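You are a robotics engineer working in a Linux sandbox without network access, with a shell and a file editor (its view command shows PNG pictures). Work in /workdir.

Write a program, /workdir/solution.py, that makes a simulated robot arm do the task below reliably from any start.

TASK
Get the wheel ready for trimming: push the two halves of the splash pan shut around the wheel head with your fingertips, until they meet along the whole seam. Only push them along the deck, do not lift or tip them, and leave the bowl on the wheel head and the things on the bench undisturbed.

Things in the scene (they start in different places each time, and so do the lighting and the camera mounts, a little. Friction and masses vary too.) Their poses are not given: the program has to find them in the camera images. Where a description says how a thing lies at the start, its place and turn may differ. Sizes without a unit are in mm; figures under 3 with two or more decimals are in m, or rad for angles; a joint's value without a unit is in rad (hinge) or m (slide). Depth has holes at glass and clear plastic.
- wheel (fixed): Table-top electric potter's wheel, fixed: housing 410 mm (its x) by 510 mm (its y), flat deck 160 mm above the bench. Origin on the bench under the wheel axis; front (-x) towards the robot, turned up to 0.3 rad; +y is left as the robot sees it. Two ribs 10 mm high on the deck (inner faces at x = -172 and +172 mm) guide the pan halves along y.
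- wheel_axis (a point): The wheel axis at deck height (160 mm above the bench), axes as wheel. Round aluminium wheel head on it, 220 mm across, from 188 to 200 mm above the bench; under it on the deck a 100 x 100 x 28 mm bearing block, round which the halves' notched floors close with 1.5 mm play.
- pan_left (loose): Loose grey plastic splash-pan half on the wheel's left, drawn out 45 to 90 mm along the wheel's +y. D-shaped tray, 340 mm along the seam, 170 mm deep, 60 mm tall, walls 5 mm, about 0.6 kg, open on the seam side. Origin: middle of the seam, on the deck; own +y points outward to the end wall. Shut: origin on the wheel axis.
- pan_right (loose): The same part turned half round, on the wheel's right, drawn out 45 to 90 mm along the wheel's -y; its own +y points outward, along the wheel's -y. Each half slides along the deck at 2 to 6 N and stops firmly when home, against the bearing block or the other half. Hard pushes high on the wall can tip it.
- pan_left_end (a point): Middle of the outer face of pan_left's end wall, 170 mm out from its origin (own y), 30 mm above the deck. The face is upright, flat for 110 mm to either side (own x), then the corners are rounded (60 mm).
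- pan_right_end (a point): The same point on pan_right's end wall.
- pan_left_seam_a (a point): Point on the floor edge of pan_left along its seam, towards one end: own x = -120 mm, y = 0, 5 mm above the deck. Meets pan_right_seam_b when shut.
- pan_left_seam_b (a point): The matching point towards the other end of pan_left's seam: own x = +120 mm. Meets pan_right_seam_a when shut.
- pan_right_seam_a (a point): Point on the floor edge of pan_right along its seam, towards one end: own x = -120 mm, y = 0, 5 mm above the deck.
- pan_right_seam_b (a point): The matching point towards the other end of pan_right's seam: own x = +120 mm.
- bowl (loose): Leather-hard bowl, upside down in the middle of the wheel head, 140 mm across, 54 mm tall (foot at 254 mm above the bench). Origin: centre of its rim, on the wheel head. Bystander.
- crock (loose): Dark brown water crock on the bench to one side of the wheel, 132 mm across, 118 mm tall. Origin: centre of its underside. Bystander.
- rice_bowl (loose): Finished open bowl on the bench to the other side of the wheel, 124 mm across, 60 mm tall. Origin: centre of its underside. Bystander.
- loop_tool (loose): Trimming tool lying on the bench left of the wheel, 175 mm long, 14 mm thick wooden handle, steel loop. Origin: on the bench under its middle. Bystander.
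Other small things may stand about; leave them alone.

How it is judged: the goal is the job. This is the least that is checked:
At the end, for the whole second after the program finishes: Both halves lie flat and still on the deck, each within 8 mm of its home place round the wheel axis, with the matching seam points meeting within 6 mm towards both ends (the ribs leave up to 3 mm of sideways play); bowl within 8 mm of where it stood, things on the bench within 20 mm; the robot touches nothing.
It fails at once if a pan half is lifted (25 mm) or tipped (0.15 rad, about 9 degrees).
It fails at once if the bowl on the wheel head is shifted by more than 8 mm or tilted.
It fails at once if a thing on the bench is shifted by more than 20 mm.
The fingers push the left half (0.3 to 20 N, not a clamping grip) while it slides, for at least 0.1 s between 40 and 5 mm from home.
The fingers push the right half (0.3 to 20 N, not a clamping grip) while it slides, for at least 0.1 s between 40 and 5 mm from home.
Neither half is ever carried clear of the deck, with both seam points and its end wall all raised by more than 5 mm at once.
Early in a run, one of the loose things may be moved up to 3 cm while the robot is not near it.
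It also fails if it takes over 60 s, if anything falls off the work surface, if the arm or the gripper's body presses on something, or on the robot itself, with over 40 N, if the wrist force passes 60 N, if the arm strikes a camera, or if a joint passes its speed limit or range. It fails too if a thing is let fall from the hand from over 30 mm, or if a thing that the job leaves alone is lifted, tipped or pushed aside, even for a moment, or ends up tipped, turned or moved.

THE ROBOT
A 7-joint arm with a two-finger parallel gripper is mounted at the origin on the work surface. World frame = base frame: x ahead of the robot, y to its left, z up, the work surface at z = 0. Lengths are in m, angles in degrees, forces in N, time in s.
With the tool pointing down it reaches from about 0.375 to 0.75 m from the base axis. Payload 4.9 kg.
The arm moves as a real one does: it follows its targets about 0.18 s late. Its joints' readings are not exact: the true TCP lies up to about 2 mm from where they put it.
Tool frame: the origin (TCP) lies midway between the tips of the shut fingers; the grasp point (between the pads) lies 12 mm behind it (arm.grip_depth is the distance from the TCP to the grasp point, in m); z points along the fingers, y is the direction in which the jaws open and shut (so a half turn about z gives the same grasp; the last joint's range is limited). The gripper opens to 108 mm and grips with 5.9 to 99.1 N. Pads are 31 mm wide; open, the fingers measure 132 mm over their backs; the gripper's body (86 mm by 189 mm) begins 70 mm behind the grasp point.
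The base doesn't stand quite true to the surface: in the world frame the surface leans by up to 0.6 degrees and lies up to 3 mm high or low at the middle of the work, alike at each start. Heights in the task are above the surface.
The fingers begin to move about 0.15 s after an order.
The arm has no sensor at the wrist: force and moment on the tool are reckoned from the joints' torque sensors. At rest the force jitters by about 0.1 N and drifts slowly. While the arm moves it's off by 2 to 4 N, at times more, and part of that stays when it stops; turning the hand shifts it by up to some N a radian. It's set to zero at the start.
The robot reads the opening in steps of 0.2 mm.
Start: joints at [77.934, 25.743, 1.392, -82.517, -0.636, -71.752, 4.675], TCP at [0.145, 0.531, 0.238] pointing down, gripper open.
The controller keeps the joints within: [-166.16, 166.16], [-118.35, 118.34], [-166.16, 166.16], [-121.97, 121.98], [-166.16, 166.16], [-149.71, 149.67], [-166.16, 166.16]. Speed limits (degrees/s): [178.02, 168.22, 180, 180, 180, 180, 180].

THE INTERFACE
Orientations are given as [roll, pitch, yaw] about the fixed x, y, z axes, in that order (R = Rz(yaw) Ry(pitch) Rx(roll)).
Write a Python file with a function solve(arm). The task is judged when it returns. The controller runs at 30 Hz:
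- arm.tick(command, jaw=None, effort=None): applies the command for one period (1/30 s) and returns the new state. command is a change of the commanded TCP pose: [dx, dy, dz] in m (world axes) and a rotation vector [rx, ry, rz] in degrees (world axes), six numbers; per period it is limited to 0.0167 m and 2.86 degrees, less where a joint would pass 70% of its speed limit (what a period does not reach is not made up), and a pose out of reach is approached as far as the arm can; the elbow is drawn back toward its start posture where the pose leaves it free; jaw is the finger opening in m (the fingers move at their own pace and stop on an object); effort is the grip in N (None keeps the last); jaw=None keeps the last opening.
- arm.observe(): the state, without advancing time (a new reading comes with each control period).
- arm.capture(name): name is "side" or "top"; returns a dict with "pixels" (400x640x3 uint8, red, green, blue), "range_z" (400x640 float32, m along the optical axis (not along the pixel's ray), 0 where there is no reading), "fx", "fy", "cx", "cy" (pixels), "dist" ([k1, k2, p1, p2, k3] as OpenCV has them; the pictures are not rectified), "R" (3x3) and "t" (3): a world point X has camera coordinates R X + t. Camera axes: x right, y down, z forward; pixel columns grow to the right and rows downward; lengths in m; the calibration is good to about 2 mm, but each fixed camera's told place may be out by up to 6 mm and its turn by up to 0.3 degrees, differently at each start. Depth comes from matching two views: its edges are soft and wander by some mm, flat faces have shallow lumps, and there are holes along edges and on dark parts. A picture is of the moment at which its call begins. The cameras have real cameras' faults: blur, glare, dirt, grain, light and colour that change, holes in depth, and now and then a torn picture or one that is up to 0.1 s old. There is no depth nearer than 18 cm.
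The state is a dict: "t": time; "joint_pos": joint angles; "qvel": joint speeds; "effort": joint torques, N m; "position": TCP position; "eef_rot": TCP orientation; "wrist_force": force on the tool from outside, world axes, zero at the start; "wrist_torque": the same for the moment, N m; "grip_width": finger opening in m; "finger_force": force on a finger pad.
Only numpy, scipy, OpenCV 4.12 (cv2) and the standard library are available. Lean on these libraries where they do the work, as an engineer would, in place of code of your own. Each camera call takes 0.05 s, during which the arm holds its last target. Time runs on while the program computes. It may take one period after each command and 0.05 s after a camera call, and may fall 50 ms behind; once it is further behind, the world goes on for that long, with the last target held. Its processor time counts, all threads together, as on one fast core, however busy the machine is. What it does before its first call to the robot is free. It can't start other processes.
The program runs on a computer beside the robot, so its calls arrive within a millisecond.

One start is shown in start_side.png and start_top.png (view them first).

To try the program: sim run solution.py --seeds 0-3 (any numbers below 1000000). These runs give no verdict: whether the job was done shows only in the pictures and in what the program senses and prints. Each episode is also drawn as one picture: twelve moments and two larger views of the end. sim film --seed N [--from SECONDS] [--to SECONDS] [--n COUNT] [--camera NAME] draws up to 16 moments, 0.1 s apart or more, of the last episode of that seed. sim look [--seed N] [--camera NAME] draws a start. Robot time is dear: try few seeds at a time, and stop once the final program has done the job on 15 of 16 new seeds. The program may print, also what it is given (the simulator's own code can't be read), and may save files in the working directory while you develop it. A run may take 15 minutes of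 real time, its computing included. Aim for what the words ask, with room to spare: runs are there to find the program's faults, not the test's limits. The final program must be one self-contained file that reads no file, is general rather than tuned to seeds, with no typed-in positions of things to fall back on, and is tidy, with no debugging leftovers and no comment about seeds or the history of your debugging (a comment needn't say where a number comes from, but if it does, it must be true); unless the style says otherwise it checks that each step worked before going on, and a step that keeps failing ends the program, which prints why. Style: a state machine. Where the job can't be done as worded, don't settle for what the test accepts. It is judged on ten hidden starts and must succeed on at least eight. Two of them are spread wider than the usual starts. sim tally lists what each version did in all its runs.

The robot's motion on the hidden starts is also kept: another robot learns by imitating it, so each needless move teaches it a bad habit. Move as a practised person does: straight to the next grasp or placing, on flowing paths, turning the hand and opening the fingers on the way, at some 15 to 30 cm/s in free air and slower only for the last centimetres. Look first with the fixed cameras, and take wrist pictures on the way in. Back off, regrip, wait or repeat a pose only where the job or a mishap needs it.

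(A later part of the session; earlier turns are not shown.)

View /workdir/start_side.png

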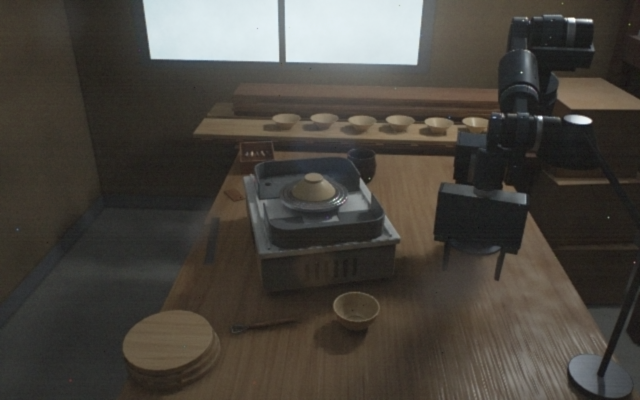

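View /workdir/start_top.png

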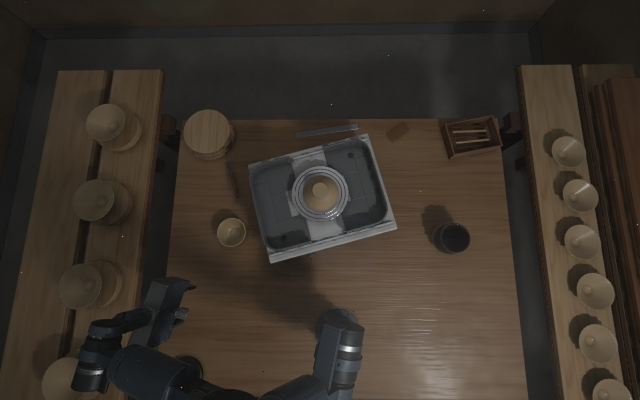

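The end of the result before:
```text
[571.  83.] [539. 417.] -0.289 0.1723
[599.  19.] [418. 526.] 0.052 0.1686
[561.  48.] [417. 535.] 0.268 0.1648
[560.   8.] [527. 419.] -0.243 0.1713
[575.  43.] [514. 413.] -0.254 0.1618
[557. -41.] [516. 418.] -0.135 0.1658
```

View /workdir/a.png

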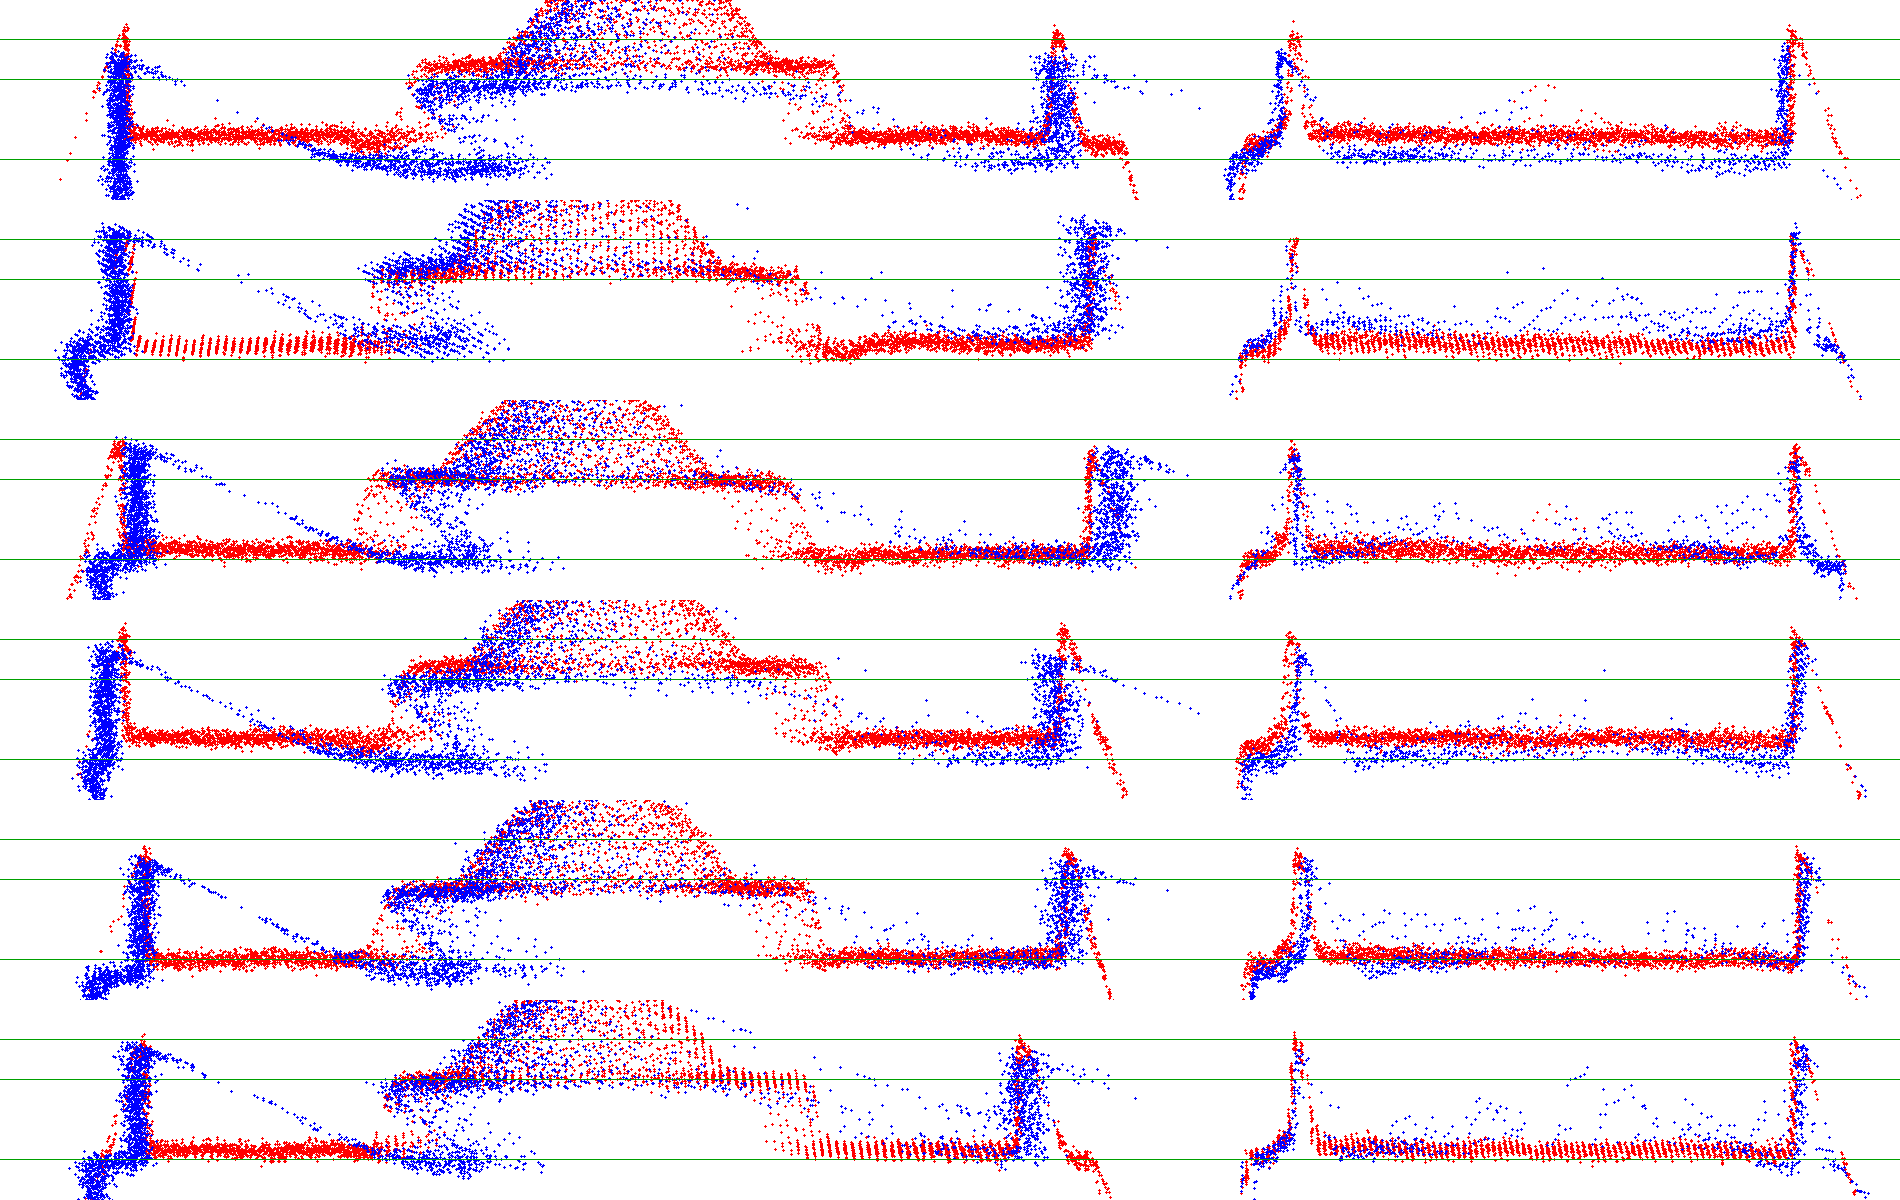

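```bash
cd /workdir; cat > solution.py <<'E'
"""Push the two halves of a potter's wheel's splash pan shut with the fingertips.

The top camera's depth picture gives the wheel's pose and how far each half is drawn out.
The shut fingers push each end wall low down, in its middle, until the half is felt to stop.
"""
from collections import deque
from dataclasses import dataclass

import cv2
import numpy as np
from scipy.interpolate import BSpline
from scipy.optimize import least_squares
from scipy.spatial.transform import Rotation, Slerp

DT = 1 / 30
UP = np.array([0.0, 0.0, 1.0])
LEFT, RIGHT = 1, -1
NAME = {LEFT: "left", RIGHT: "right"}

# The wheel and the pan (m).
DECK_Z = 0.160
HOUSING = np.array([0.410, 0.510])
HEAD_RADIUS, HEAD_HEIGHT = 0.110, 0.040
PAN_DEPTH, PAN_CORNER, PAN_WALL = 0.170, 0.060, 0.005

# The hand's places (m) and attitude (degrees).
FINGER = 0.010          # from the TCP to the fingertip's pushing face
PUSH_HEIGHT = 0.022     # TCP above the deck while pushing
CROSS_HEIGHT = 0.150    # TCP above the deck over the bowl
RUN_UP = 0.045          # gap to the end wall when the fingers come down to pushing height
TIP_LEAD = 10.0         # the hand leans outward, so that the fingertip meets the wall first
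MAX_LEAN = 25.0         # the hand leans toward the robot when the wall is far away

# Speeds (m/s) and acceleration (m/s^2).
FREE_SPEED, PUSH_SPEED, SEAT_SPEED = 0.28, 0.07, 0.012
ACCEL = 0.7

# Seating a half.
SEAT_FORCE = 7.0        # N above the sliding force
MAX_FORCE = 18.0        # N


class StepFailed(Exception):
    """A step did not work; the message says why."""


# ---------------------------------------------------------------- perception

@dataclass
class Wheel:
    """The wheel's pose as the top camera sees it."""
    axis: np.ndarray
    yaw: float
    seen_deck_z: float

    @property
    def rotation(self):
        return Rotation.from_euler("z", self.yaw)

    def outward(self, side):
        return self.rotation.apply([0.0, side, 0.0])

    def point(self, side, out, height):
        """World point on the line of the push, `out` from the axis and `height` above the deck."""
        return np.append(self.axis, DECK_Z + height) + out * self.outward(side)

    def out_of(self, side, position):
        return (position[:2] - self.axis) @ self.outward(side)[:2]

    def local(self, points):
        """Camera points in the wheel's frame, with heights above the deck."""
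        return (points - np.append(self.axis, self.seen_deck_z)) @ self.rotation.as_matrix()


def world_points(picture):
    """World point of every pixel, NaN where there is no depth."""
    depth = np.where(picture["range_z"] > 0, picture["range_z"], np.float32(np.nan))
    rows, cols = depth.shape
    u = ((np.arange(cols) - picture["cx"]) / picture["fx"]).astype(np.float32)
    v = ((np.arange(rows) - picture["cy"]) / picture["fy"]).astype(np.float32)
    to_world = np.column_stack([picture["R"].T, -picture["R"].T @ picture["t"]])
    return cv2.transform(cv2.merge([depth * u, depth * v[:, None], depth]), to_world)


def find_housing(points):
    """Points on top of the housing, and the centre and yaw of its outline."""
    z = points[..., 2]
    mask = ((z > DECK_Z - 0.022) & (z < DECK_Z + 0.115)).astype(np.uint8)
    mask = cv2.morphologyEx(mask, cv2.MORPH_OPEN, np.ones((2, 2), np.uint8)) & mask
    count, labels, stats, _ = cv2.connectedComponentsWithStats(mask)
    for label in 1 + np.argsort(-stats[1:count, cv2.CC_STAT_AREA])[:5]:
        top = points[labels == label]
        centre, size, angle = cv2.minAreaRect(top[:, :2].copy())
        if np.all(np.abs(np.sort(size) - HOUSING - [0.01, 0.03]) < [0.04, 0.06]):
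            return top, np.array(centre), np.radians((angle + 45) % 90 - 45)
    raise StepFailed("the wheel's housing is not in the top picture")


def find_wheel(points):
    """Axis from the round wheel head, yaw from the pan's walls."""
    top, centre, yaw = find_housing(points)
    radius = np.linalg.norm(top[:, :2] - centre, axis=1)
    floor_z = np.median(top[radius > 0.14, 2])
    head = top[(radius < 0.15) & (top[:, 2] > floor_z + 0.025)]
    if len(head) < 500:
        raise StepFailed("the wheel head is not in the top picture")
    rim = cv2.convexHull(head[:, :2].copy())[:, 0].astype(float)
    circle = least_squares(lambda c: np.linalg.norm(rim - c[:2], axis=1) - c[2],
                           [*centre, HEAD_RADIUS], loss="cauchy", f_scale=0.002).x
    if abs(circle[2] - HEAD_RADIUS) > 0.008:
        raise StepFailed("the wheel head does not look round")
    radius = np.linalg.norm(top[:, :2] - circle[:2], axis=1)
    head_z = np.median(top[(radius > 0.075) & (radius < 0.100), 2])
    wheel = Wheel(circle[:2], yaw, head_z - HEAD_HEIGHT)

    walls = wheel.local(top[(radius > 0.14) & (top[:, 2] > head_z)])[:, :2]

    def wall_distance(p):
        turn, shift, left, right = p
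        x = walls[:, 0] * np.cos(turn) + walls[:, 1] * np.sin(turn) - shift
        y = walls[:, 1] * np.cos(turn) - walls[:, 0] * np.sin(turn)
        q = np.abs([x, y - np.where(y > 0, left, -right)]) - (PAN_DEPTH - PAN_CORNER)
        inner = np.minimum(q.max(axis=0), 0)
        return np.hypot(*np.maximum(q, 0)) + inner - (PAN_CORNER - PAN_WALL / 2)

    guess = [0.0, 0.0, drawn_out(top, wheel, LEFT), drawn_out(top, wheel, RIGHT)]
    fit = least_squares(wall_distance, guess, loss="soft_l1", f_scale=0.002, max_nfev=8)
    if np.median(np.abs(fit.fun)) > 0.004:
        raise StepFailed("the pan's walls do not fit its shape")
    wheel.yaw += fit.x[0]
    return wheel


def drawn_out(points, wheel, side):
    """How far a half stands from home, by the upper part of its end wall."""
    points = points.reshape(-1, 3)
    x, y, z = wheel.local(points[np.abs(points[:, 2] - wheel.seen_deck_z - 0.053) < 0.015]).T
    out = side * y[(np.abs(x) < 0.105) & (side * y > 0.145) & (side * y < 0.33)]
    if len(out):
        counts, edges = np.histogram(out, np.arange(0.145, 0.335, 0.005))
        out = out[np.abs(out - edges[np.argmax(counts)] - 0.0025) < 0.008]
    if len(out) < 20:
        raise StepFailed(f"the {NAME[side]} half's end wall cannot be seen")
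    return np.median(out) + PAN_WALL / 2 - PAN_DEPTH


# -------------------------------------------------------------------- motion

class Hand:
    """Keeps the commanded pose and moves it along smooth paths."""

    def __init__(self, arm):
        self.arm = arm
        self.state = arm.observe()
        self.position = np.array(self.state["position"])
        self.rotation = Rotation.from_euler("xyz", self.state["eef_rot"], degrees=True)

    def step(self, position, rotation=None):
        rotation = self.rotation if rotation is None else rotation
        turn = (rotation * self.rotation.inv()).as_rotvec(degrees=True)
        self.state = self.arm.tick([*(position - self.position), *turn], jaw=0.0, effort=20.0)
        self.position, self.rotation = position, rotation

    def sweep(self, corners, rotation=None, end_speed=0.0):
        """Follow the spline inside the given corners, turning the hand on the way."""
        corners = np.vstack([self.position, *corners])
        degree = min(3, len(corners) - 1)
        knots = np.pad(np.linspace(0, 1, len(corners) - degree + 1), degree, mode="edge")
        path = BSpline(knots, corners, degree)(np.linspace(0, 1, 200))
        steps = np.diff(path, axis=0)
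        length = np.linalg.norm(steps, axis=1)
        along = np.append(0, np.cumsum(length))
        bend = np.linalg.norm(np.diff(steps / length[:, None], axis=0), axis=1) / length[1:]
        limit = np.minimum(FREE_SPEED, np.sqrt(ACCEL / np.maximum(bend, 1e-6)))
        limit = np.concatenate([[0.0], limit, [end_speed]])
        speed = np.sqrt(np.min(limit ** 2 + 2 * ACCEL * np.abs(along[:, None] - along), axis=1))
        times = np.append(0, np.cumsum(2 * length / (speed[1:] + speed[:-1])))
        share = np.linspace(0, 1, int(np.ceil(times[-1] / DT)) + 1)[1:]
        points = np.column_stack([np.interp(share * times[-1], times, c) for c in path.T])
        ends = Rotation.concatenate([self.rotation, self.rotation if rotation is None else rotation])
        turns = Slerp([0, 1], ends)(0.5 - 0.5 * np.cos(np.pi * share))
        for point, turn in zip(points, turns):
            self.step(point, turn)


def pushing_attitude(wheel, side, farthest):
    """Fingers down, the back of one toward the wall, leaning back as far as the reach needs."""
    lean = np.interp(np.hypot(*farthest[:2]), [0.62, 0.78], [0.0, MAX_LEAN])
    return wheel.rotation * Rotation.from_euler("xy", [180 - side * TIP_LEAD, -lean], degrees=True)


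# ------------------------------------------------------------- state machine

class Job:
    def __init__(self, arm):
        self.arm = arm
        self.hand = Hand(arm)
        self.wheel = None
        self.drawn = {}
        self.side = None

    def picture(self):
        return world_points(self.arm.capture("top"))

    def survey(self):
        points = self.picture()
        self.wheel = find_wheel(points)
        self.drawn = {side: drawn_out(points, self.wheel, side) for side in (LEFT, RIGHT)}
        print(self.wheel, self.drawn, self.arm.observe()["t"])
        self.side = LEFT
        return self.approach

    def approach(self):
        wheel, side = self.wheel, self.side
        wall = PAN_DEPTH + self.drawn[side] + FINGER
        start = wheel.point(side, wall + RUN_UP, PUSH_HEIGHT)
        end = wheel.point(side, wall + 0.015, PUSH_HEIGHT)
        if side == LEFT:
            corners = [wheel.point(side, wall + RUN_UP + 0.03, 0.07), start, end]
        else:
            here = wheel.out_of(-side, self.hand.position)
            corners = [wheel.point(-side, here + 0.02, PUSH_HEIGHT + 0.005),
                       wheel.point(-side, here + 0.02, CROSS_HEIGHT),
                       wheel.point(side, 0, CROSS_HEIGHT),
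                       wheel.point(side, wall + RUN_UP + 0.01, CROSS_HEIGHT),
                       start, end]
        self.hand.sweep(corners, pushing_attitude(wheel, side, start), PUSH_SPEED)
        return self.push

    def push(self):
        wheel, side, hand = self.wheel, self.side, self.hand
        outward = wheel.outward(side)
        home = PAN_DEPTH + FINGER
        forces = deque(maxlen=12)
        while True:
            to_go = wheel.out_of(side, hand.position) - home
            speed = np.interp(to_go, [0.008, 0.025], [SEAT_SPEED, PUSH_SPEED])
            hand.step(hand.position - outward * speed * DT)
            forces.append(hand.state["wrist_force"] @ outward)
            if forces[-1] > 14 or to_go < -0.025:
                break
        print(side, "stop", to_go, wheel.out_of(side, hand.state["position"]) - home, forces[-1], hand.state["t"])
        for _ in range(15):
            hand.step(hand.position)
        points = self.picture()
        for s in (LEFT, RIGHT):
            try:
                self.drawn[s] = drawn_out(points, wheel, s)
            except StepFailed as e:
                print(e)
        print(self.drawn)
        if side == LEFT:
            self.side = RIGHT
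            return self.approach
        return self.withdraw

    def withdraw(self):
        wheel, side = self.wheel, self.side
        here = wheel.out_of(side, self.hand.position)
        self.hand.sweep([wheel.point(side, here + 0.03, PUSH_HEIGHT), wheel.point(side, here + 0.05, 0.09)])
        for _ in range(6):
            self.hand.step(self.hand.position)
        points = self.picture()
        print([drawn_out(points, wheel, s) for s in (LEFT, RIGHT)])


def solve(arm):
    state = Job(arm).survey
    while state is not None:
        state = state()
E
cat > mklog.sh <<'E'
#!/bin/bash
# solution + logging wrapper
cat ${1:-solution.py} > logged.py
cat >> logged.py <<'P'


_solve = solve
def solve(arm):
    import pickle
    class A:
        grip_depth = arm.grip_depth
        log=[]; pics=[]
        def observe(s): return arm.observe()
        def tick(s,c,jaw=None,effort=None):
            st=arm.tick(c,jaw=jaw,effort=effort); s.log.append((np.array(c),st)); return st
        def capture(s,n):
            t=arm.observe()['t']; p=arm.capture(n); s.pics.append((t,n,p)); return p
    a=A(); s0=arm.observe()
    try: _solve(a)
    finally:
        for n in ('top','side'): a.capture(n)
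        import time
        name='/workdir/data/l_%d.pkl'%(time.time()*1000); print(name)
        pickle.dump((s0,a.log,a.pics),open(name,'wb'))
P
E
chmod +x mklog.sh; cat > t.py <<'E'
import pickle,glob,time,solution as S
for f in sorted(glob.glob('data/g_*.pkl')):
    d=pickle.load(open(f,'rb'))
    for c in d['top']:
        t=time.time(); P=S.world_points(c); w=S.find_wheel(P); dd=[round(S.drawn_out(P,w,s)*1000,1) for s in(1,-1)]
        print(w.axis.round(4),round(w.yaw,4),round(w.seen_deck_z,4),dd,round(time.time()-t,3))
E
python3 t.py
```

```text
[0.5656 0.0716] -0.297 0.1667 [np.float64(82.9), np.float64(48.6)] 0.059
[0.5655 0.0714] -0.2943 0.1666 [np.float64(82.9), np.float64(47.9)] 0.04
[0.5656 0.0713] -0.2936 0.1668 [np.float64(83.2), np.float64(47.7)] 0.024
[0.5958 0.0234] 0.0503 0.1629 [np.float64(63.6), np.float64(83.4)] 0.037
[0.5959 0.0242] 0.0488 0.1632 [np.float64(63.3), np.float64(85.4)] 0.03
[0.5957 0.0227] 0.048 0.1633 [np.float64(64.2), np.float64(82.5)] 0.022
[0.5569 0.0564] 0.2713 0.1594 [np.float64(64.0), np.float64(86.7)] 0.021
[0.5569 0.0562] 0.2675 0.1591 [np.float64(64.3), np.float64(85.5)] 0.021
[0.5566 0.0563] 0.2742 0.1594 [np.float64(64.1), np.float64(86.2)] 0.023
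[0.5559 0.0032] -0.2492 0.1663 [np.float64(75.8), np.float64(59.1)] 0.021
[0.5552 0.0033] -0.2493 0.1661 [np.float64(75.9), np.float64(58.6)] 0.02
[0.5556 0.003 ] -0.2487 0.1664 [np.float64(75.8), np.float64(58.1)] 0.021
[0.5746 0.0424] -0.2584 0.1554 [np.float64(60.7), np.float64(66.1)] 0.021
[0.5756 0.0421] -0.2565 0.1558 [np.float64(60.5), np.float64(65.2)] 0.021
[0.5753 0.0425] -0.2574 0.1558 [np.float64(60.8), np.float64(66.3)] 0.021
[ 0.5563 -0.0407] -0.1344 0.16 [np.float64(60.9), np.float64(43.1)] 0.03
[ 0.5564 -0.0415] -0.1338 0.1602 [np.float64(62.0), np.float64(42.1)] 0.02
[ 0.5565 -0.041 ] -0.135 0.1601 [np.float64(60.9), np.float64(43.2)] 0.021
```

```bash
cd /workdir; ./mklog.sh; time sim run logged.py --seeds 0-1; ls pics
```

```text
seed 0: ran (13.67 s)
  peaks (forces smoothed over 0.04 s; joint_speed as a share of its limit): {'wrist_N': 21.7, 'joint_speed': 0.26}
  printed:
    Wheel(axis=array([0.56563526, 0.07155893]), yaw=np.float64(-0.296955346025881), seen_deck_z=np.float32(0.16671082)) {1: np.float64(0.08288460211216062), -1: np.float64(0.048604338944182174)} 0.05
    1 stop -0.010860925565761903 -0.002382611094476711 14.336826844096237 5.5833
    {1: np.float64(-0.004135525763904552), -1: np.float64(0.04809574373881306)}
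    -1 stop -0.0016219735905593502 0.001517740429461567 14.720054441530154 10.7333
    the right half's end wall cannot be seen
    {1: np.float64(-0.0006450370806330985), -1: np.float64(0.04809574373881306)}
    [np.float64(-0.0009412748590080511), np.float64(-0.00010459771660861761)]
    /workdir/data/l_1799216604995.pkl
seed 1: ran (13.33 s)
  peaks (forces smoothed over 0.04 s; joint_speed as a share of its limit): {'wrist_N': 20.9, 'joint_speed': 0.23}
  printed:
    Wheel(axis=array([0.55692051, 0.05639105]), yaw=np.float64(0.2712602065127906), seen_deck_z=np.float32(0.15941447)) {1: np.float64(0.06397225060409897), -1: np.float64(0.08667620845485755)} 0.05
    1 stop -0.013706250166131445 -0.009189181514166672 14.789273442432284 4.9833
    {1: np.float64(-0.0011164285056389223), -1: np.float64(0.086278505836234)}
    -1 stop 0.0029194089280204227 0.008615129727938958 14.663744434708684 10.4
    {1: np.float64(0.002158466200707393), -1: np.float64(-0.0028830691766224548)}
    [np.float64(0.002802791454754344), np.float64(-0.0028520455573984582)]
    /workdir/data/l_1799216604968.pkl
seed 0 drawn, picture: /workdir/pics/film_8_0.png
seed 1 drawn, picture: /workdir/pics/film_8_1.png
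2 run
film_8_0.png
film_8_1.png

real	0m33.479s
user	0m0.042s
sys	0m0.022s
```

View /workdir/pics/film_8_0.png

```bash
cd /workdir; cat > dump.py <<'E'
import pickle,sys,numpy as np,solution as S
np.set_printoptions(precision=1,suppress=True,linewidth=200,floatmode='fixed')
s0,log,pics=pickle.load(open(sys.argv[1],'rb'))
w=S.find_wheel(S.world_points(pics[0][2])); R=w.rotation.as_matrix(); o=np.append(w.axis,.16)
p=s0['position'].copy()
for i,(c,s) in enumerate(log):
    p=p+c[:3]
    if i%int(sys.argv[2])==0: print('%.2f'%s['t'],(p-o)@R*1e3,(s['position']-o)@R*1e3,s['wrist_force']@R,'%.1f %.1f'%(s['grip_width']*1e3,s['finger_force']),s['joint_pos'].round() if i%10==0 else '')
E
python3 dump.py data/l_1799216604995.pkl 2
```

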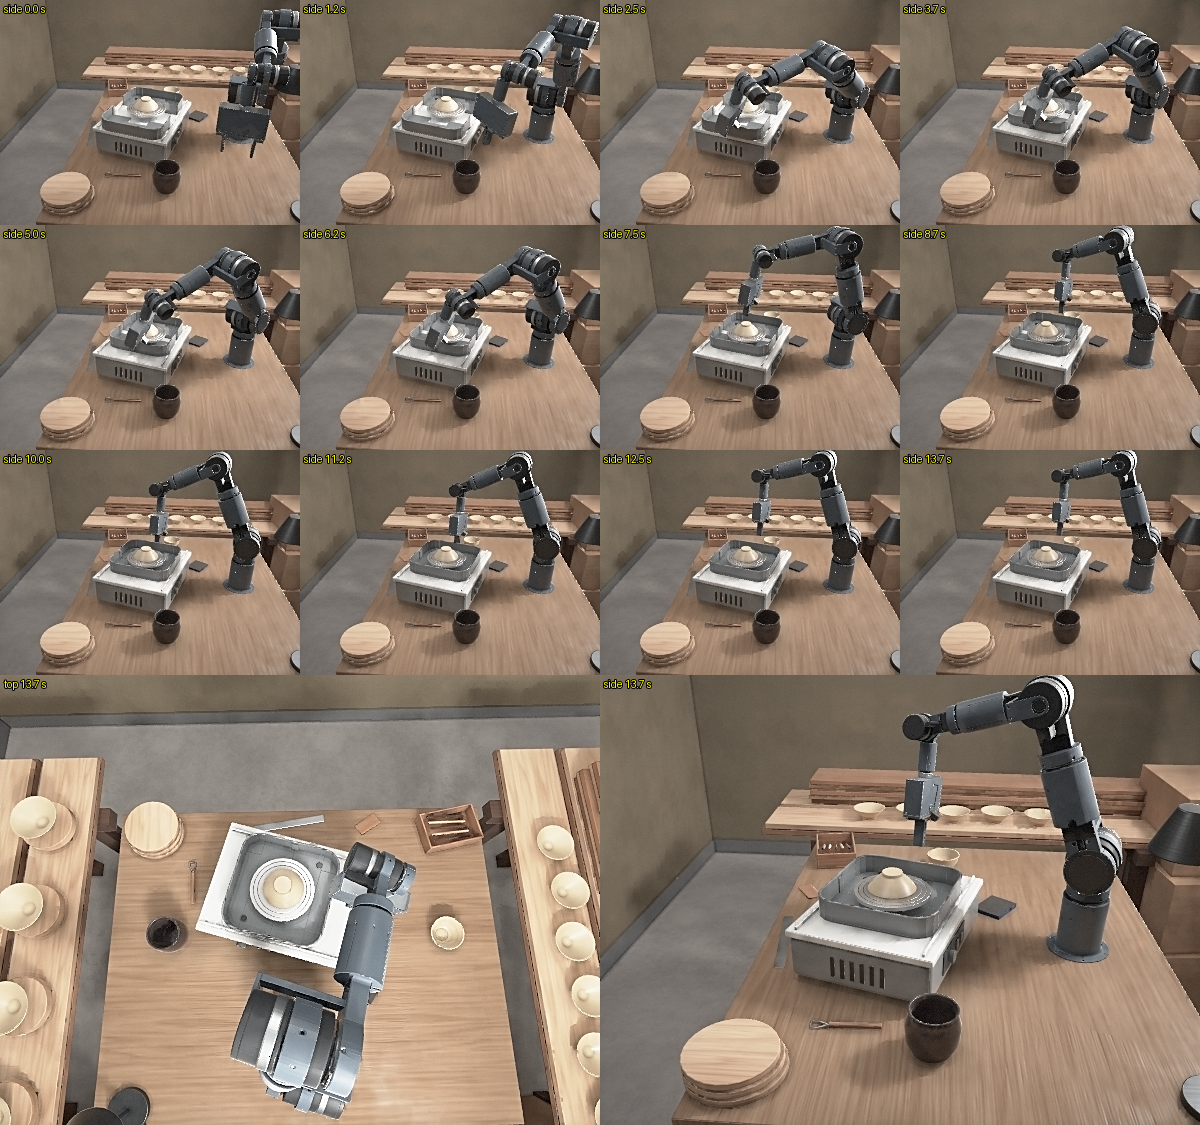

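```text
0.08 [-534.8  315.6   78.0] [-536.6  315.6   78.0] [-0.0 -0.1  0.0] 107.4 0.0 [ 78.0  26.0   1.0 -83.0  -1.0 -72.0   5.0]
0.15 [-531.3  315.8   77.9] [-536.5  315.6   78.0] [-0.4  0.0  0.2] 107.4 0.0 
0.22 [-526.9  316.0   77.8] [-535.7  315.6   78.0] [-1.0 -0.4 -0.1] 107.0 0.0 
0.28 [-517.8  316.3   77.7] [-533.4  315.7   78.1] [-0.8 -1.9 -0.4] 101.2 0.0 
0.35 [-505.8  316.8   77.5] [-528.9  316.1   78.3] [-1.9 -2.2  0.2] 93.2 0.0 
0.42 [-490.6  317.4   77.2] [-521.4  316.5   78.5] [-1.0 -1.4 -0.2] 84.6 0.0 [ 77.0  26.0   1.0 -83.0  -1.0 -72.0   5.0]
0.48 [-472.8  318.1   76.8] [-510.9  316.8   78.2] [-1.6 -0.2 -2.6] 75.9 0.0 
0.55 [-454.4  318.7   76.4] [-497.4  317.4   77.9] [-1.7 -0.5 -1.1] 67.0 0.0 
0.62 [-436.0  319.4   75.9] [-481.3  318.1   77.5] [-0.3 -0.2 -1.2] 58.2 0.0 
0.68 [-417.5  320.0   75.3] [-463.7  318.9   77.1] [-1.9  0.8 -1.6] 49.5 0.0 
0.75 [-399.1  320.5   74.7] [-445.6  319.5   76.6] [ 0.0  1.3 -1.4] 40.6 0.0 [ 73.0  27.0  -3.0 -82.0  -2.0 -70.0   7.0]
0.82 [-380.7  321.0   74.1] [-427.4  320.2   76.0] [-0.3  1.4  0.6] 32.0 0.0 
0.88 [-362.3  321.5   73.4] [-409.1  320.7   75.4] [-0.1 -0.9  0.2] 23.1 0.0 
0.95 [-343.9  322.0   72.6] [-390.8  321.2   74.8] [ 0.9 -0.8 -0.3] 14.2 0.0 
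1.02 [-325.4  322.3   71.8] [-372.4  321.6   74.2] [ 1.2  0.4 -0.7] 5.5 0.0 
1.08 [-307.0  322.7   70.9] [-354.0  322.0   73.4] [ 0.5 -0.7 -0.7] 1.3 0.0 [ 69.0  30.0  -7.0 -79.0  -4.0 -69.0  16.0]
1.15 [-288.6  322.9   69.9] [-335.6  322.4   72.7] [ 1.8 -0.4 -1.2] 0.4 0.0 
1.22 [-270.2  323.1   68.8] [-317.3  322.7   71.8] [ 3.3  0.5 -0.9] 0.4 0.0 
1.28 [-251.8  323.3   67.7] [-298.9  322.9   70.9] [ 0.9 -0.9  1.5] 0.4 0.0 
1.35 [-233.4  323.3   66.4] [-280.5  323.1   69.9] [ 1.5 -1.8 -0.1] 0.4 0.0 
1.42 [-215.0  323.3   65.0] [-262.1  323.4   68.8] [ 1.0  0.8 -1.4] 0.4 0.0 [ 66.0  35.0 -12.0 -75.0  -5.0 -68.0  29.0]
1.48 [-196.7  323.1   63.5] [-243.6  323.8   67.6] [ 1.9 -1.2 -0.9] 0.4 0.0 
1.55 [-178.3  322.8   61.8] [-225.3  323.8   66.3] [ 1.7 -1.1 -0.4] 0.4 0.0 
1.62 [-159.9  322.4   60.0] [-206.9  323.6   64.8] [ 3.7 -1.0 -0.1] 0.4 0.0 
1.68 [-141.6  321.8   58.0] [-188.6  323.4   63.3] [ 1.7 -0.8 -0.3] 0.4 0.0 
1.75 [-123.3  321.0   55.8] [-170.2  323.1   61.5] [ 3.2 -0.3 -2.1] 0.4 0.0 [ 61.0  41.0 -15.0 -67.0  -7.0 -70.0  43.0]
1.82 [-105.1  319.9   53.3] [-151.9  322.5   59.6] [ 4.2 -1.9 -0.3] 0.4 0.0 
1.88 [-86.9 318.5  50.5] [-133.6  321.8   57.5] [ 3.0 -1.4 -1.0] 0.4 0.0 
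1.95 [-68.9 316.6  47.3] [-115.4  320.9   55.2] [ 3.5 -0.1 -0.6] 0.4 0.0 
2.02 [-51.0 314.0  43.6] [-97.2 319.6  52.5] [ 1.4 -1.4 -0.4] 0.4 0.0 
2.08 [-33.9 310.4  39.3] [-78.8 317.7  49.6] [ 2.2 -2.7 -0.5] 0.4 0.0 [ 54.0  49.0 -16.0 -57.0  -9.0 -73.0  53.0]
2.15 [-20.0 306.0  34.8] [-60.6 315.1  46.1] [ 2.5 -1.3 -0.9] 0.4 0.0 
2.22 [ -9.9 300.7  30.4] [-43.5 311.7  41.9] [ 1.3 -2.8 -0.4] 0.4 0.0 
2.28 [ -3.7 294.7  26.6] [-28.5 307.4  37.1] [ 2.3 -0.9  0.7] 0.4 0.0 
2.35 [ -0.7 287.9  23.7] [-16.9 301.6  32.2] [ 5.1 -3.8 -1.8] 0.4 0.0 
2.42 [ -0.0 280.6  22.1] [ -8.8 296.2  28.2] [ 3.6 -3.1 -0.8] 0.4 0.0 [ 48.0  53.0 -16.0 -52.0 -10.0 -73.0  59.0]
2.48 [  0.0 275.6  22.0] [ -4.3 290.6  25.0] [ 4.4 -3.3 -1.4] 0.4 0.0 
2.55 [  0.0 270.9  22.0] [ -2.6 284.7  22.9] [ 4.3 -3.6 -0.5] 0.4 0.0 
2.62 [  0.0 266.2  22.0] [ -1.7 279.4  22.7] [ 4.6 -2.8  0.1] 0.4 0.0 
2.68 [  0.0 261.6  22.0] [ -1.2 274.8  23.4] [ 4.1 -3.1 -0.1] 0.4 0.0 
2.75 [  0.0 256.9  22.0] [ -0.7 270.1  23.9] [ 3.5 -3.7 -0.0] 0.4 0.0 [ 48.0  51.0 -16.0 -57.0 -11.0 -70.0  60.0]
2.82 [  0.0 252.2  22.0] [ -0.3 265.3  24.0] [3.6 3.4 0.4] 0.4 2.8 
2.88 [  0.0 247.6  22.0] [  0.0 261.2  23.9] [ 4.1 -0.9  2.6] 0.4 1.3 
2.95 [  0.0 242.9  22.0] [  0.0 256.4  23.7] [ 4.6 -0.2  3.4] 0.4 1.2 
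3.02 [  0.0 238.2  22.0] [  0.0 251.4  23.3] [ 4.0 -0.4  1.7] 0.4 1.2 
3.08 [  0.0 233.6  22.0] [  0.1 246.5  23.1] [5.9 0.7 1.6] 0.4 1.2 [ 47.0  49.0 -15.0 -62.0 -12.0 -67.0  60.0]
3.15 [  0.0 228.9  22.0] [  0.1 241.6  22.9] [ 5.3 -1.1  1.1] 0.4 1.2 
3.22 [  0.0 224.2  22.0] [  0.2 236.8  22.8] [ 4.9 -0.9  2.7] 0.4 1.3 
3.28 [  0.0 219.6  22.0] [  0.2 232.1  22.7] [ 4.1 -0.5  3.9] 0.4 1.3 
3.35 [  0.0 214.9  22.0] [  0.2 227.4  22.7] [ 3.6 -1.2  3.3] 0.4 1.3 
3.42 [  0.0 210.2  22.0] [  0.2 222.7  22.6] [ 2.7 -1.2  2.8] 0.4 1.3 [ 46.0  46.0 -15.0 -67.0 -13.0 -64.0  60.0]
3.48 [  0.0 205.6  22.0] [  0.2 218.0  22.6] [ 1.6 -0.4  4.0] 0.4 1.3 
3.55 [  0.0 201.1  22.0] [  0.1 213.3  22.6] [1.2 0.2 2.9] 0.4 1.3 
3.62 [  0.0 197.5  22.0] [  0.1 208.6  22.6] [ 2.4 -1.4  1.6] 0.4 1.3 
3.68 [  0.0 194.7  22.0] [  0.1 204.2  22.6] [ 2.6 -0.8  1.7] 0.4 1.2 
3.75 [  0.0 192.5  22.0] [  0.1 200.2  22.6] [ 2.4 -0.7  0.2] 0.4 1.1 [ 45.0  44.0 -15.0 -71.0 -13.0 -62.0  60.0]
3.82 [  0.0 190.8  22.0] [  0.1 197.0  22.6] [ 3.9 -1.8  1.7] 0.4 1.1 
3.88 [  0.0 189.4  22.0] [  0.1 194.6  22.6] [ 3.4 -1.8  2.2] 0.4 1.2 
3.95 [  0.0 188.4  22.0] [  0.1 192.6  22.6] [ 2.5 -1.3  2.6] 0.4 1.2 
4.02 [  0.0 187.5  22.0] [  0.1 191.0  22.5] [ 2.0 -0.4  2.9] 0.4 1.2 
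4.08 [  0.0 186.7  22.0] [  0.1 189.7  22.5] [ 2.3 -0.1  2.6] 0.4 1.2 [ 45.0  43.0 -15.0 -73.0 -14.0 -61.0  60.0]
4.15 [  0.0 185.9  22.0] [  0.0 188.6  22.4] [2.5 0.2 2.8] 0.4 1.3 
4.22 [  0.0 185.1  22.0] [  0.0 187.7  22.4] [3.0 0.6 2.9] 0.4 1.3 
4.28 [  0.0 184.3  22.0] [  0.0 186.9  22.4] [3.3 0.2 2.6] 0.4 1.3 
4.35 [  0.0 183.5  22.0] [  0.0 186.0  22.4] [ 3.0 -0.3  1.6] 0.4 1.3 
4.42 [  0.0 182.7  22.0] [  0.0 185.1  22.4] [ 2.7 -0.1  1.3] 0.4 1.3 [ 44.0  42.0 -14.0 -74.0 -15.0 -60.0  60.0]
4.48 [  0.0 181.9  22.0] [  0.0 184.3  22.4] [ 3.0 -0.1  2.0] 0.4 1.3 
4.55 [  0.0 181.1  22.0] [ -0.0 183.5  22.4] [ 3.2 -0.5  2.3] 0.4 1.2 
4.62 [  0.0 180.3  22.0] [  0.0 182.6  22.4] [ 2.6 -0.8  2.1] 0.4 1.2 
4.68 [  0.0 179.5  22.0] [ -0.0 181.8  22.4] [ 2.6 -0.8  2.0] 0.4 1.2 
4.75 [  0.0 178.7  22.0] [ -0.0 181.0  22.4] [ 2.9 -0.9  2.0] 0.4 1.2 [ 44.0  42.0 -13.0 -75.0 -15.0 -60.0  60.0]
4.82 [  0.0 177.9  22.0] [ -0.0 180.2  22.4] [ 2.8 -0.9  1.8] 0.4 1.2 
4.88 [  0.0 177.1  22.0] [  0.0 179.4  22.4] [ 2.8 -0.9  1.7] 0.4 1.2 
4.95 [  0.0 176.3  22.0] [  0.0 178.6  22.4] [ 2.7 -0.6  1.2] 0.4 1.2 
5.02 [  0.0 175.5  22.0] [  0.0 178.0  22.4] [1.5 1.3 1.9] 0.4 2.4 
5.08 [ -0.0 174.7  22.0] [ -0.0 178.0  22.5] [2.4 2.4 1.3] 0.4 2.9 [ 43.0  41.0 -13.0 -76.0 -16.0 -60.0  60.0]
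5.15 [ -0.0 173.9  22.0] [ -0.0 177.9  22.5] [2.0 3.9 1.5] 0.4 3.8 
5.22 [ -0.0 173.1  22.0] [ -0.1 177.8  22.5] [1.5 5.2 2.3] 0.4 4.6 
5.28 [ -0.0 172.3  22.0] [ -0.3 177.8  22.5] [1.3 6.8 2.2] 0.4 5.4 
5.35 [ -0.0 171.5  22.0] [ -0.4 177.7  22.5] [1.0 8.8 2.1] 0.4 6.2 
5.42 [ -0.0 170.7  22.0] [ -0.5 177.7  22.5] [ 0.9 10.3  2.1] 0.4 7.0 [ 43.0  41.0 -12.0 -77.0 -16.0 -59.0  61.0]
5.48 [ -0.0 169.9  22.0] [ -0.5 177.6  22.6] [ 1.2 11.9  1.9] 0.4 7.9 
5.55 [ -0.0 169.1  22.0] [ -0.5 177.6  22.6] [ 1.5 13.6  1.8] 0.4 8.7 
5.62 [ -0.0 168.7  22.0] [ -0.6 177.6  22.6] [ 1.4 15.2  1.5] 0.4 9.6 
5.68 [ -0.0 168.7  22.0] [ -0.6 177.6  22.6] [ 2.1 16.4  0.7] 0.4 10.3 
5.75 [ -0.0 168.7  22.0] [ -0.6 177.6  22.6] [ 2.8 17.2  0.1] 0.4 10.6 [ 43.0  40.0 -12.0 -77.0 -17.0 -58.0  61.0]
5.82 [ -0.0 168.7  22.0] [ -0.6 177.6  22.6] [ 2.7 17.7  0.1] 0.4 10.8 
5.88 [ -0.0 168.7  22.0] [ -0.6 177.6  22.7] [ 2.8 17.8  0.3] 0.4 10.8 
5.95 [ -0.0 168.7  22.0] [ -0.6 177.6  22.6] [ 2.8 17.7  0.4] 0.4 10.8 
6.02 [ -0.0 168.7  22.0] [ -0.6 177.6  22.6] [ 2.3 17.6  0.6] 0.4 10.7 
6.08 [ -0.0 168.7  22.0] [ -0.6 177.6  22.6] [ 2.0 17.4  0.8] 0.4 10.6 [ 43.0  40.0 -11.0 -77.0 -17.0 -58.0  61.0]
6.20 [ -0.0 170.2  22.5] [ -0.6 177.6  22.6] [ 1.6 16.7  1.0] 0.4 10.3 
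6.27 [ -0.0 174.0  25.0] [ -0.6 177.6  22.6] [ 2.9 16.6  0.7] 0.4 10.3 
6.33 [ -0.0 178.4  31.3] [ -0.8 177.6  23.2] [ 5.5 12.5 -3.7] 0.4 8.0 
6.40 [ -0.0 181.5  41.6] [ -1.0 177.4  25.4] [ 7.0  4.4 -4.7] 0.4 4.0 
6.47 [ -0.0 182.5  55.4] [ -1.1 177.1  29.4] [ 2.5 -1.0 -3.1] 0.4 1.4 [ 42.0  40.0 -11.0 -76.0 -17.0 -61.0  61.0]
6.53 [  0.0 180.9  72.1] [ -1.0 178.3  36.6] [ 3.1 -3.8 -1.4] 0.4 0.0 
6.60 [  0.0 176.1  89.3] [ -0.8 179.3  47.7] [ 3.1 -3.4 -0.3] 0.4 0.0 
6.67 [  0.0 168.9 104.3] [ -0.5 179.0  61.8] [ 2.7 -0.8 -0.2] 0.4 0.0 
6.73 [  0.0 159.8 116.6] [ -0.3 176.3  77.5] [ 3.5 -2.1 -0.8] 0.4 0.0 
6.80 [  0.0 148.9 126.2] [ -0.1 171.0  92.8] [ 0.8 -2.5 -0.2] 0.4 0.0 [ 39.0  36.0  -9.0 -71.0 -16.0 -69.0  57.0]
6.87 [  0.0 134.8 134.2] [  0.1 163.4 106.3] [ 1.1 -0.7  0.2] 0.4 0.0 
6.93 [ -0.0 117.5 140.4] [  0.4 153.8 117.9] [ 3.0 -1.6  1.5] 0.4 0.0 
7.00 [  0.0  99.4 144.5] [  0.6 141.5 127.3] [ 2.1 -2.6 -0.6] 0.4 0.0 
7.07 [ -0.0  81.1 147.0] [  0.5 126.3 134.7] [ 2.1 -2.4  0.2] 0.4 0.0 
7.13 [  0.0  62.6 148.5] [  0.1 109.5 140.2] [ 2.4 -1.7  1.8] 0.4 0.0 [ 34.0  29.0  -8.0 -74.0 -12.0 -71.0  49.0]
7.20 [  0.0  44.0 149.4] [  0.1  91.9 144.2] [ 3.6 -0.4 -0.0] 0.4 0.0 
7.27 [  0.0  25.5 149.8] [  0.1  73.6 146.9] [ 3.8 -1.6  0.5] 0.4 0.0 
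7.33 [ -0.0   6.9 150.0] [  0.1  55.1 148.6] [ 3.1 -4.5 -0.7] 0.4 0.0 
7.40 [  0.0 -11.6 150.0] [  0.0  36.6 149.5] [ 4.1 -3.8  0.3] 0.4 0.0 
7.47 [ -0.0 -30.2 150.0] [ -0.0  18.0 150.0] [ 5.4 -3.2 -1.2] 0.4 0.0 [ 24.0  22.0  -8.0 -80.0  -6.0 -69.0  36.0]
7.53 [  0.0 -48.8 149.9] [ -0.1  -0.6 150.2] [ 4.8 -1.4  0.4] 0.4 0.0 
7.60 [  0.0 -67.3 149.7] [ -0.0 -19.1 150.3] [ 4.7 -2.0 -1.0] 0.4 0.0 
7.67 [  0.0 -85.9 149.2] [  0.2 -37.5 150.3] [ 3.9 -1.4 -0.5] 0.4 0.0 
7.73 [   0.0 -104.4  148.5] [  0.2 -56.1 150.1] [ 3.3 -1.5 -1.7] 0.4 0.0 
7.80 [   0.0 -122.9  147.3] [  0.2 -74.7 149.8] [ 3.4 -2.6 -0.4] 0.4 0.0 [ 12.0  19.0  -9.0 -84.0   1.0 -70.0  21.0]
7.87 [  -0.0 -141.4  145.6] [  0.2 -93.2 149.1] [ 4.4 -2.5  0.7] 0.4 0.0 
7.93 [   0.0 -159.8  143.1] [   0.2 -111.7  148.1] [ 4.2 -2.3 -1.6] 0.4 0.0 
8.00 [   0.0 -178.0  139.8] [   0.0 -130.3  146.6] [ 2.8 -3.3  0.9] 0.4 0.0 
8.07 [   0.0 -196.0  135.2] [  -0.4 -148.7  144.6] [ 3.4 -2.8  0.0] 0.4 0.0 
8.13 [   0.0 -213.5  129.0] [  -0.4 -167.1  141.9] [ 3.2 -3.1  0.0] 0.4 0.0 [ -2.0  19.0  -9.0 -84.0   7.0 -72.0   6.0]
8.20 [   0.0 -229.4  120.7] [  -0.3 -185.5  138.0] [ 3.2 -3.9  0.9] 0.4 0.0 
8.27 [   0.0 -242.0  110.9] [  -0.3 -203.2  132.5] [ 2.3 -4.2  0.3] 0.4 0.0 
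8.33 [  -0.0 -252.1   99.2] [   0.0 -219.5  125.7] [ 4.0 -5.5  2.7] 0.4 0.0 
8.40 [  -0.0 -259.8   85.8] [  -0.1 -233.6  117.0] [ 1.5 -3.6  0.4] 0.4 0.0 
8.47 [   0.0 -264.6   71.2] [  -0.2 -245.2  106.4] [ 4.5 -4.1 -0.2] 0.4 0.0 [-14.0  22.0  -8.0 -84.0  11.0 -73.0  -7.0]
8.53 [   0.0 -266.3   56.7] [  -0.2 -254.4   94.1] [ 4.1 -2.4 -0.8] 0.4 0.0 
8.60 [   0.0 -265.0   43.8] [  -0.3 -260.8   80.6] [ 4.3 -5.3 -1.6] 0.4 0.0 
8.67 [  -0.0 -261.2   33.7] [  -0.5 -264.4   66.7] [ 2.0 -4.4 -1.3] 0.4 0.0 
8.73 [   0.0 -255.8   26.8] [  -0.8 -265.0   53.6] [ 4.2 -3.4 -1.3] 0.4 0.0 
8.80 [  -0.0 -249.2   23.0] [  -1.1 -263.0   42.4] [ 3.8 -3.6 -1.8] 0.4 0.0 [-18.0  26.0  -7.0 -88.0  13.0 -67.0 -12.0]
8.87 [   0.0 -243.1   22.0] [  -1.0 -258.8   33.9] [ 3.1 -3.2 -1.3] 0.4 0.0 
8.93 [   0.0 -238.4   22.0] [  -0.8 -253.1   28.4] [ 2.7 -4.0 -1.3] 0.4 0.0 
9.00 [   0.0 -233.8   22.0] [  -0.5 -247.0   25.5] [ 2.5 -4.9 -0.2] 0.4 0.0 
9.07 [   0.0 -229.1   22.0] [  -0.1 -241.1   24.0] [ 2.1 -6.1 -0.8] 0.4 0.0 
9.13 [   0.0 -224.4   22.0] [  -0.0 -235.9   23.2] [ 2.2 -4.5 -1.0] 0.4 0.0 [-16.0  27.0  -5.0 -90.0  14.0 -64.0 -10.0]
9.20 [   0.0 -219.8   22.0] [   0.1 -231.2   22.9] [ 3.2 -4.5  0.1] 0.4 0.3 
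9.27 [   0.0 -215.1   22.0] [   0.2 -227.2   22.9] [ 2.5 -6.0  2.0] 0.4 1.0 
9.33 [  -0.0 -210.4   22.0] [   0.2 -222.6   22.9] [ 3.4 -5.4  1.4] 0.4 1.1 
9.40 [  -0.0 -205.8   22.0] [   0.2 -217.9   22.9] [ 3.3 -5.8  0.8] 0.4 1.2 
9.47 [  -0.0 -201.3   22.0] [   0.2 -213.2   22.8] [ 3.7 -6.7  1.0] 0.4 1.2 [-15.0  27.0  -4.0 -91.0  13.0 -64.0  -7.0]
9.53 [  -0.0 -197.7   22.0] [   0.2 -208.6   22.8] [ 4.6 -6.5  0.9] 0.4 1.2 
9.60 [  -0.0 -194.8   22.0] [   0.2 -204.1   22.7] [ 3.2 -7.0  1.6] 0.4 1.2 
9.67 [  -0.0 -192.6   22.0] [   0.1 -200.1   22.6] [ 3.1 -8.1  2.1] 0.4 1.2 
9.73 [  -0.0 -190.9   22.0] [   0.1 -196.8   22.6] [ 4.1 -7.7  1.3] 0.4 1.2 
9.80 [  -0.0 -189.5   22.0] [   0.1 -194.2   22.5] [ 4.0 -7.9  1.9] 0.4 1.2 [-13.0  26.0  -3.0 -91.0  13.0 -63.0  -4.0]
9.87 [  -0.0 -188.4   22.0] [   0.1 -192.2   22.5] [ 3.9 -7.4  2.5] 0.4 1.3 
9.93 [   0.0 -187.6   22.0] [   0.1 -190.6   22.5] [ 3.8 -8.1  3.5] 0.4 1.2 
10.00 [   0.0 -186.8   22.0] [   0.0 -189.3   22.5] [ 3.7 -8.9  3.4] 0.4 1.3 
10.07 [   0.0 -186.0   22.0] [   0.0 -188.3   22.5] [ 3.4 -8.1  3.3] 0.4 1.3 
10.13 [   0.0 -185.2   22.0] [   0.0 -187.4   22.5] [ 3.9 -7.0  3.3] 0.4 1.3 [-13.0  26.0  -2.0 -91.0  12.0 -63.0  -3.0]
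10.20 [   0.0 -184.4   22.0] [   0.0 -186.5   22.5] [ 3.7 -7.5  3.2] 0.4 1.3 
10.27 [   0.0 -183.6   22.0] [   0.2 -185.8   22.5] [ 4.9 -8.5  2.5] 0.4 1.6 
10.33 [   0.0 -182.8   22.0] [   0.3 -185.0   22.5] [ 5.2 -8.2  2.7] 0.4 1.6 
10.40 [   0.0 -182.0   22.0] [   0.2 -184.2   22.5] [ 4.7 -9.2  3.3] 0.4 2.2 
10.47 [   0.0 -181.2   22.0] [   0.1 -183.6   22.5] [ 4.6 -8.7  2.8] 0.4 2.2 [-13.0  26.0  -1.0 -91.0  12.0 -63.0  -3.0]
10.53 [   0.0 -180.4   22.0] [  -0.0 -182.7   22.5] [ 3.7 -8.8  2.9] 0.4 2.2 
10.60 [   0.0 -179.6   22.0] [  -0.1 -181.8   22.5] [ 3.8 -8.6  3.5] 0.4 2.2 
10.67 [   0.0 -178.8   22.0] [  -0.1 -181.6   22.5] [  3.8 -12.6   4.3] 0.4 4.2 
10.73 [   0.0 -178.0   22.0] [  -0.1 -181.5   22.5] [  3.5 -14.7   4.5] 0.4 5.3 
10.80 [   0.0 -178.0   22.0] [  -0.1 -181.5   22.5] [  3.5 -17.0   4.8] 0.4 6.4 [-13.0  26.0  -1.0 -92.0  11.0 -62.0  -2.0]
10.87 [   0.0 -178.0   22.0] [   0.0 -181.4   22.5] [  3.8 -18.9   4.8] 0.4 7.5 
10.93 [   0.0 -178.0   22.0] [   0.2 -181.3   22.6] [  4.0 -20.1   4.3] 0.4 8.1 
11.00 [   0.0 -178.0   22.0] [   0.1 -181.3   22.6] [  4.1 -20.4   4.3] 0.4 8.3 
11.07 [   0.0 -178.0   22.0] [   0.1 -181.3   22.6] [  4.0 -20.5   4.4] 0.4 8.3 
11.13 [   0.0 -178.0   22.0] [   0.1 -181.3   22.6] [  4.1 -20.7   4.4] 0.4 8.4 [-13.0  26.0  -1.0 -92.0  11.0 -62.0  -2.0]
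11.20 [   0.0 -178.0   22.0] [   0.1 -181.3   22.6] [  4.0 -20.7   4.4] 0.4 8.4 
11.32 [   0.0 -178.4   22.0] [   0.1 -181.3   22.6] [  3.9 -20.8   4.2] 0.4 8.4 
11.38 [   0.0 -181.3   22.2] [   0.1 -181.3   22.6] [  3.9 -20.1   4.1] 0.4 8.1 
11.45 [   0.0 -187.0   23.6] [   0.2 -181.4   22.6] [  3.3 -13.7   3.0] 0.4 4.9 
11.52 [   0.0 -194.8   27.9] [   0.1 -181.6   22.6] [ 5.3 -5.5 -0.8] 0.4 1.0 [-14.0  26.0  -0.0 -92.0  11.0 -62.0  -2.0]
11.58 [   0.0 -203.3   36.1] [  -0.9 -183.5   23.4] [ 3.5 -1.7 -1.0] 0.4 0.0 
11.65 [   0.0 -211.5   48.4] [  -1.2 -189.0   26.8] [ 3.1 -2.7 -0.6] 0.4 0.0 
11.72 [  -0.0 -218.0   61.7] [  -0.8 -196.6   33.5] [ 5.3 -2.5 -1.6] 0.4 0.0 
11.78 [  -0.0 -222.4   72.8] [  -0.4 -204.7   43.4] [ 4.9 -3.1 -1.9] 0.4 0.0 
11.85 [   0.0 -225.2   81.2] [   0.1 -211.9   54.7] [ 4.2 -4.0 -2.0] 0.4 0.0 [-17.0  24.0   0.0 -89.0  11.0 -68.0  -4.0]
11.92 [  -0.0 -227.0   86.8] [   0.4 -217.8   65.8] [ 5.4 -2.3 -0.6] 0.4 0.0 
11.98 [   0.0 -227.8   89.5] [   0.5 -222.0   75.2] [ 4.3 -4.2 -0.9] 0.4 0.0 
12.05 [  -0.0 -228.0   90.0] [   0.5 -224.7   82.1] [ 3.5 -4.3 -1.6] 0.4 0.0 
12.12 [  -0.0 -228.0   90.0] [   0.5 -226.1   86.4] [ 4.1 -3.3 -0.4] 0.4 0.0 
12.18 [  -0.0 -228.0   90.0] [   0.2 -226.8   88.4] [ 3.7 -3.3 -1.8] 0.4 0.0 [-19.0  22.0   0.0 -85.0  10.0 -73.0  -5.0]
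```

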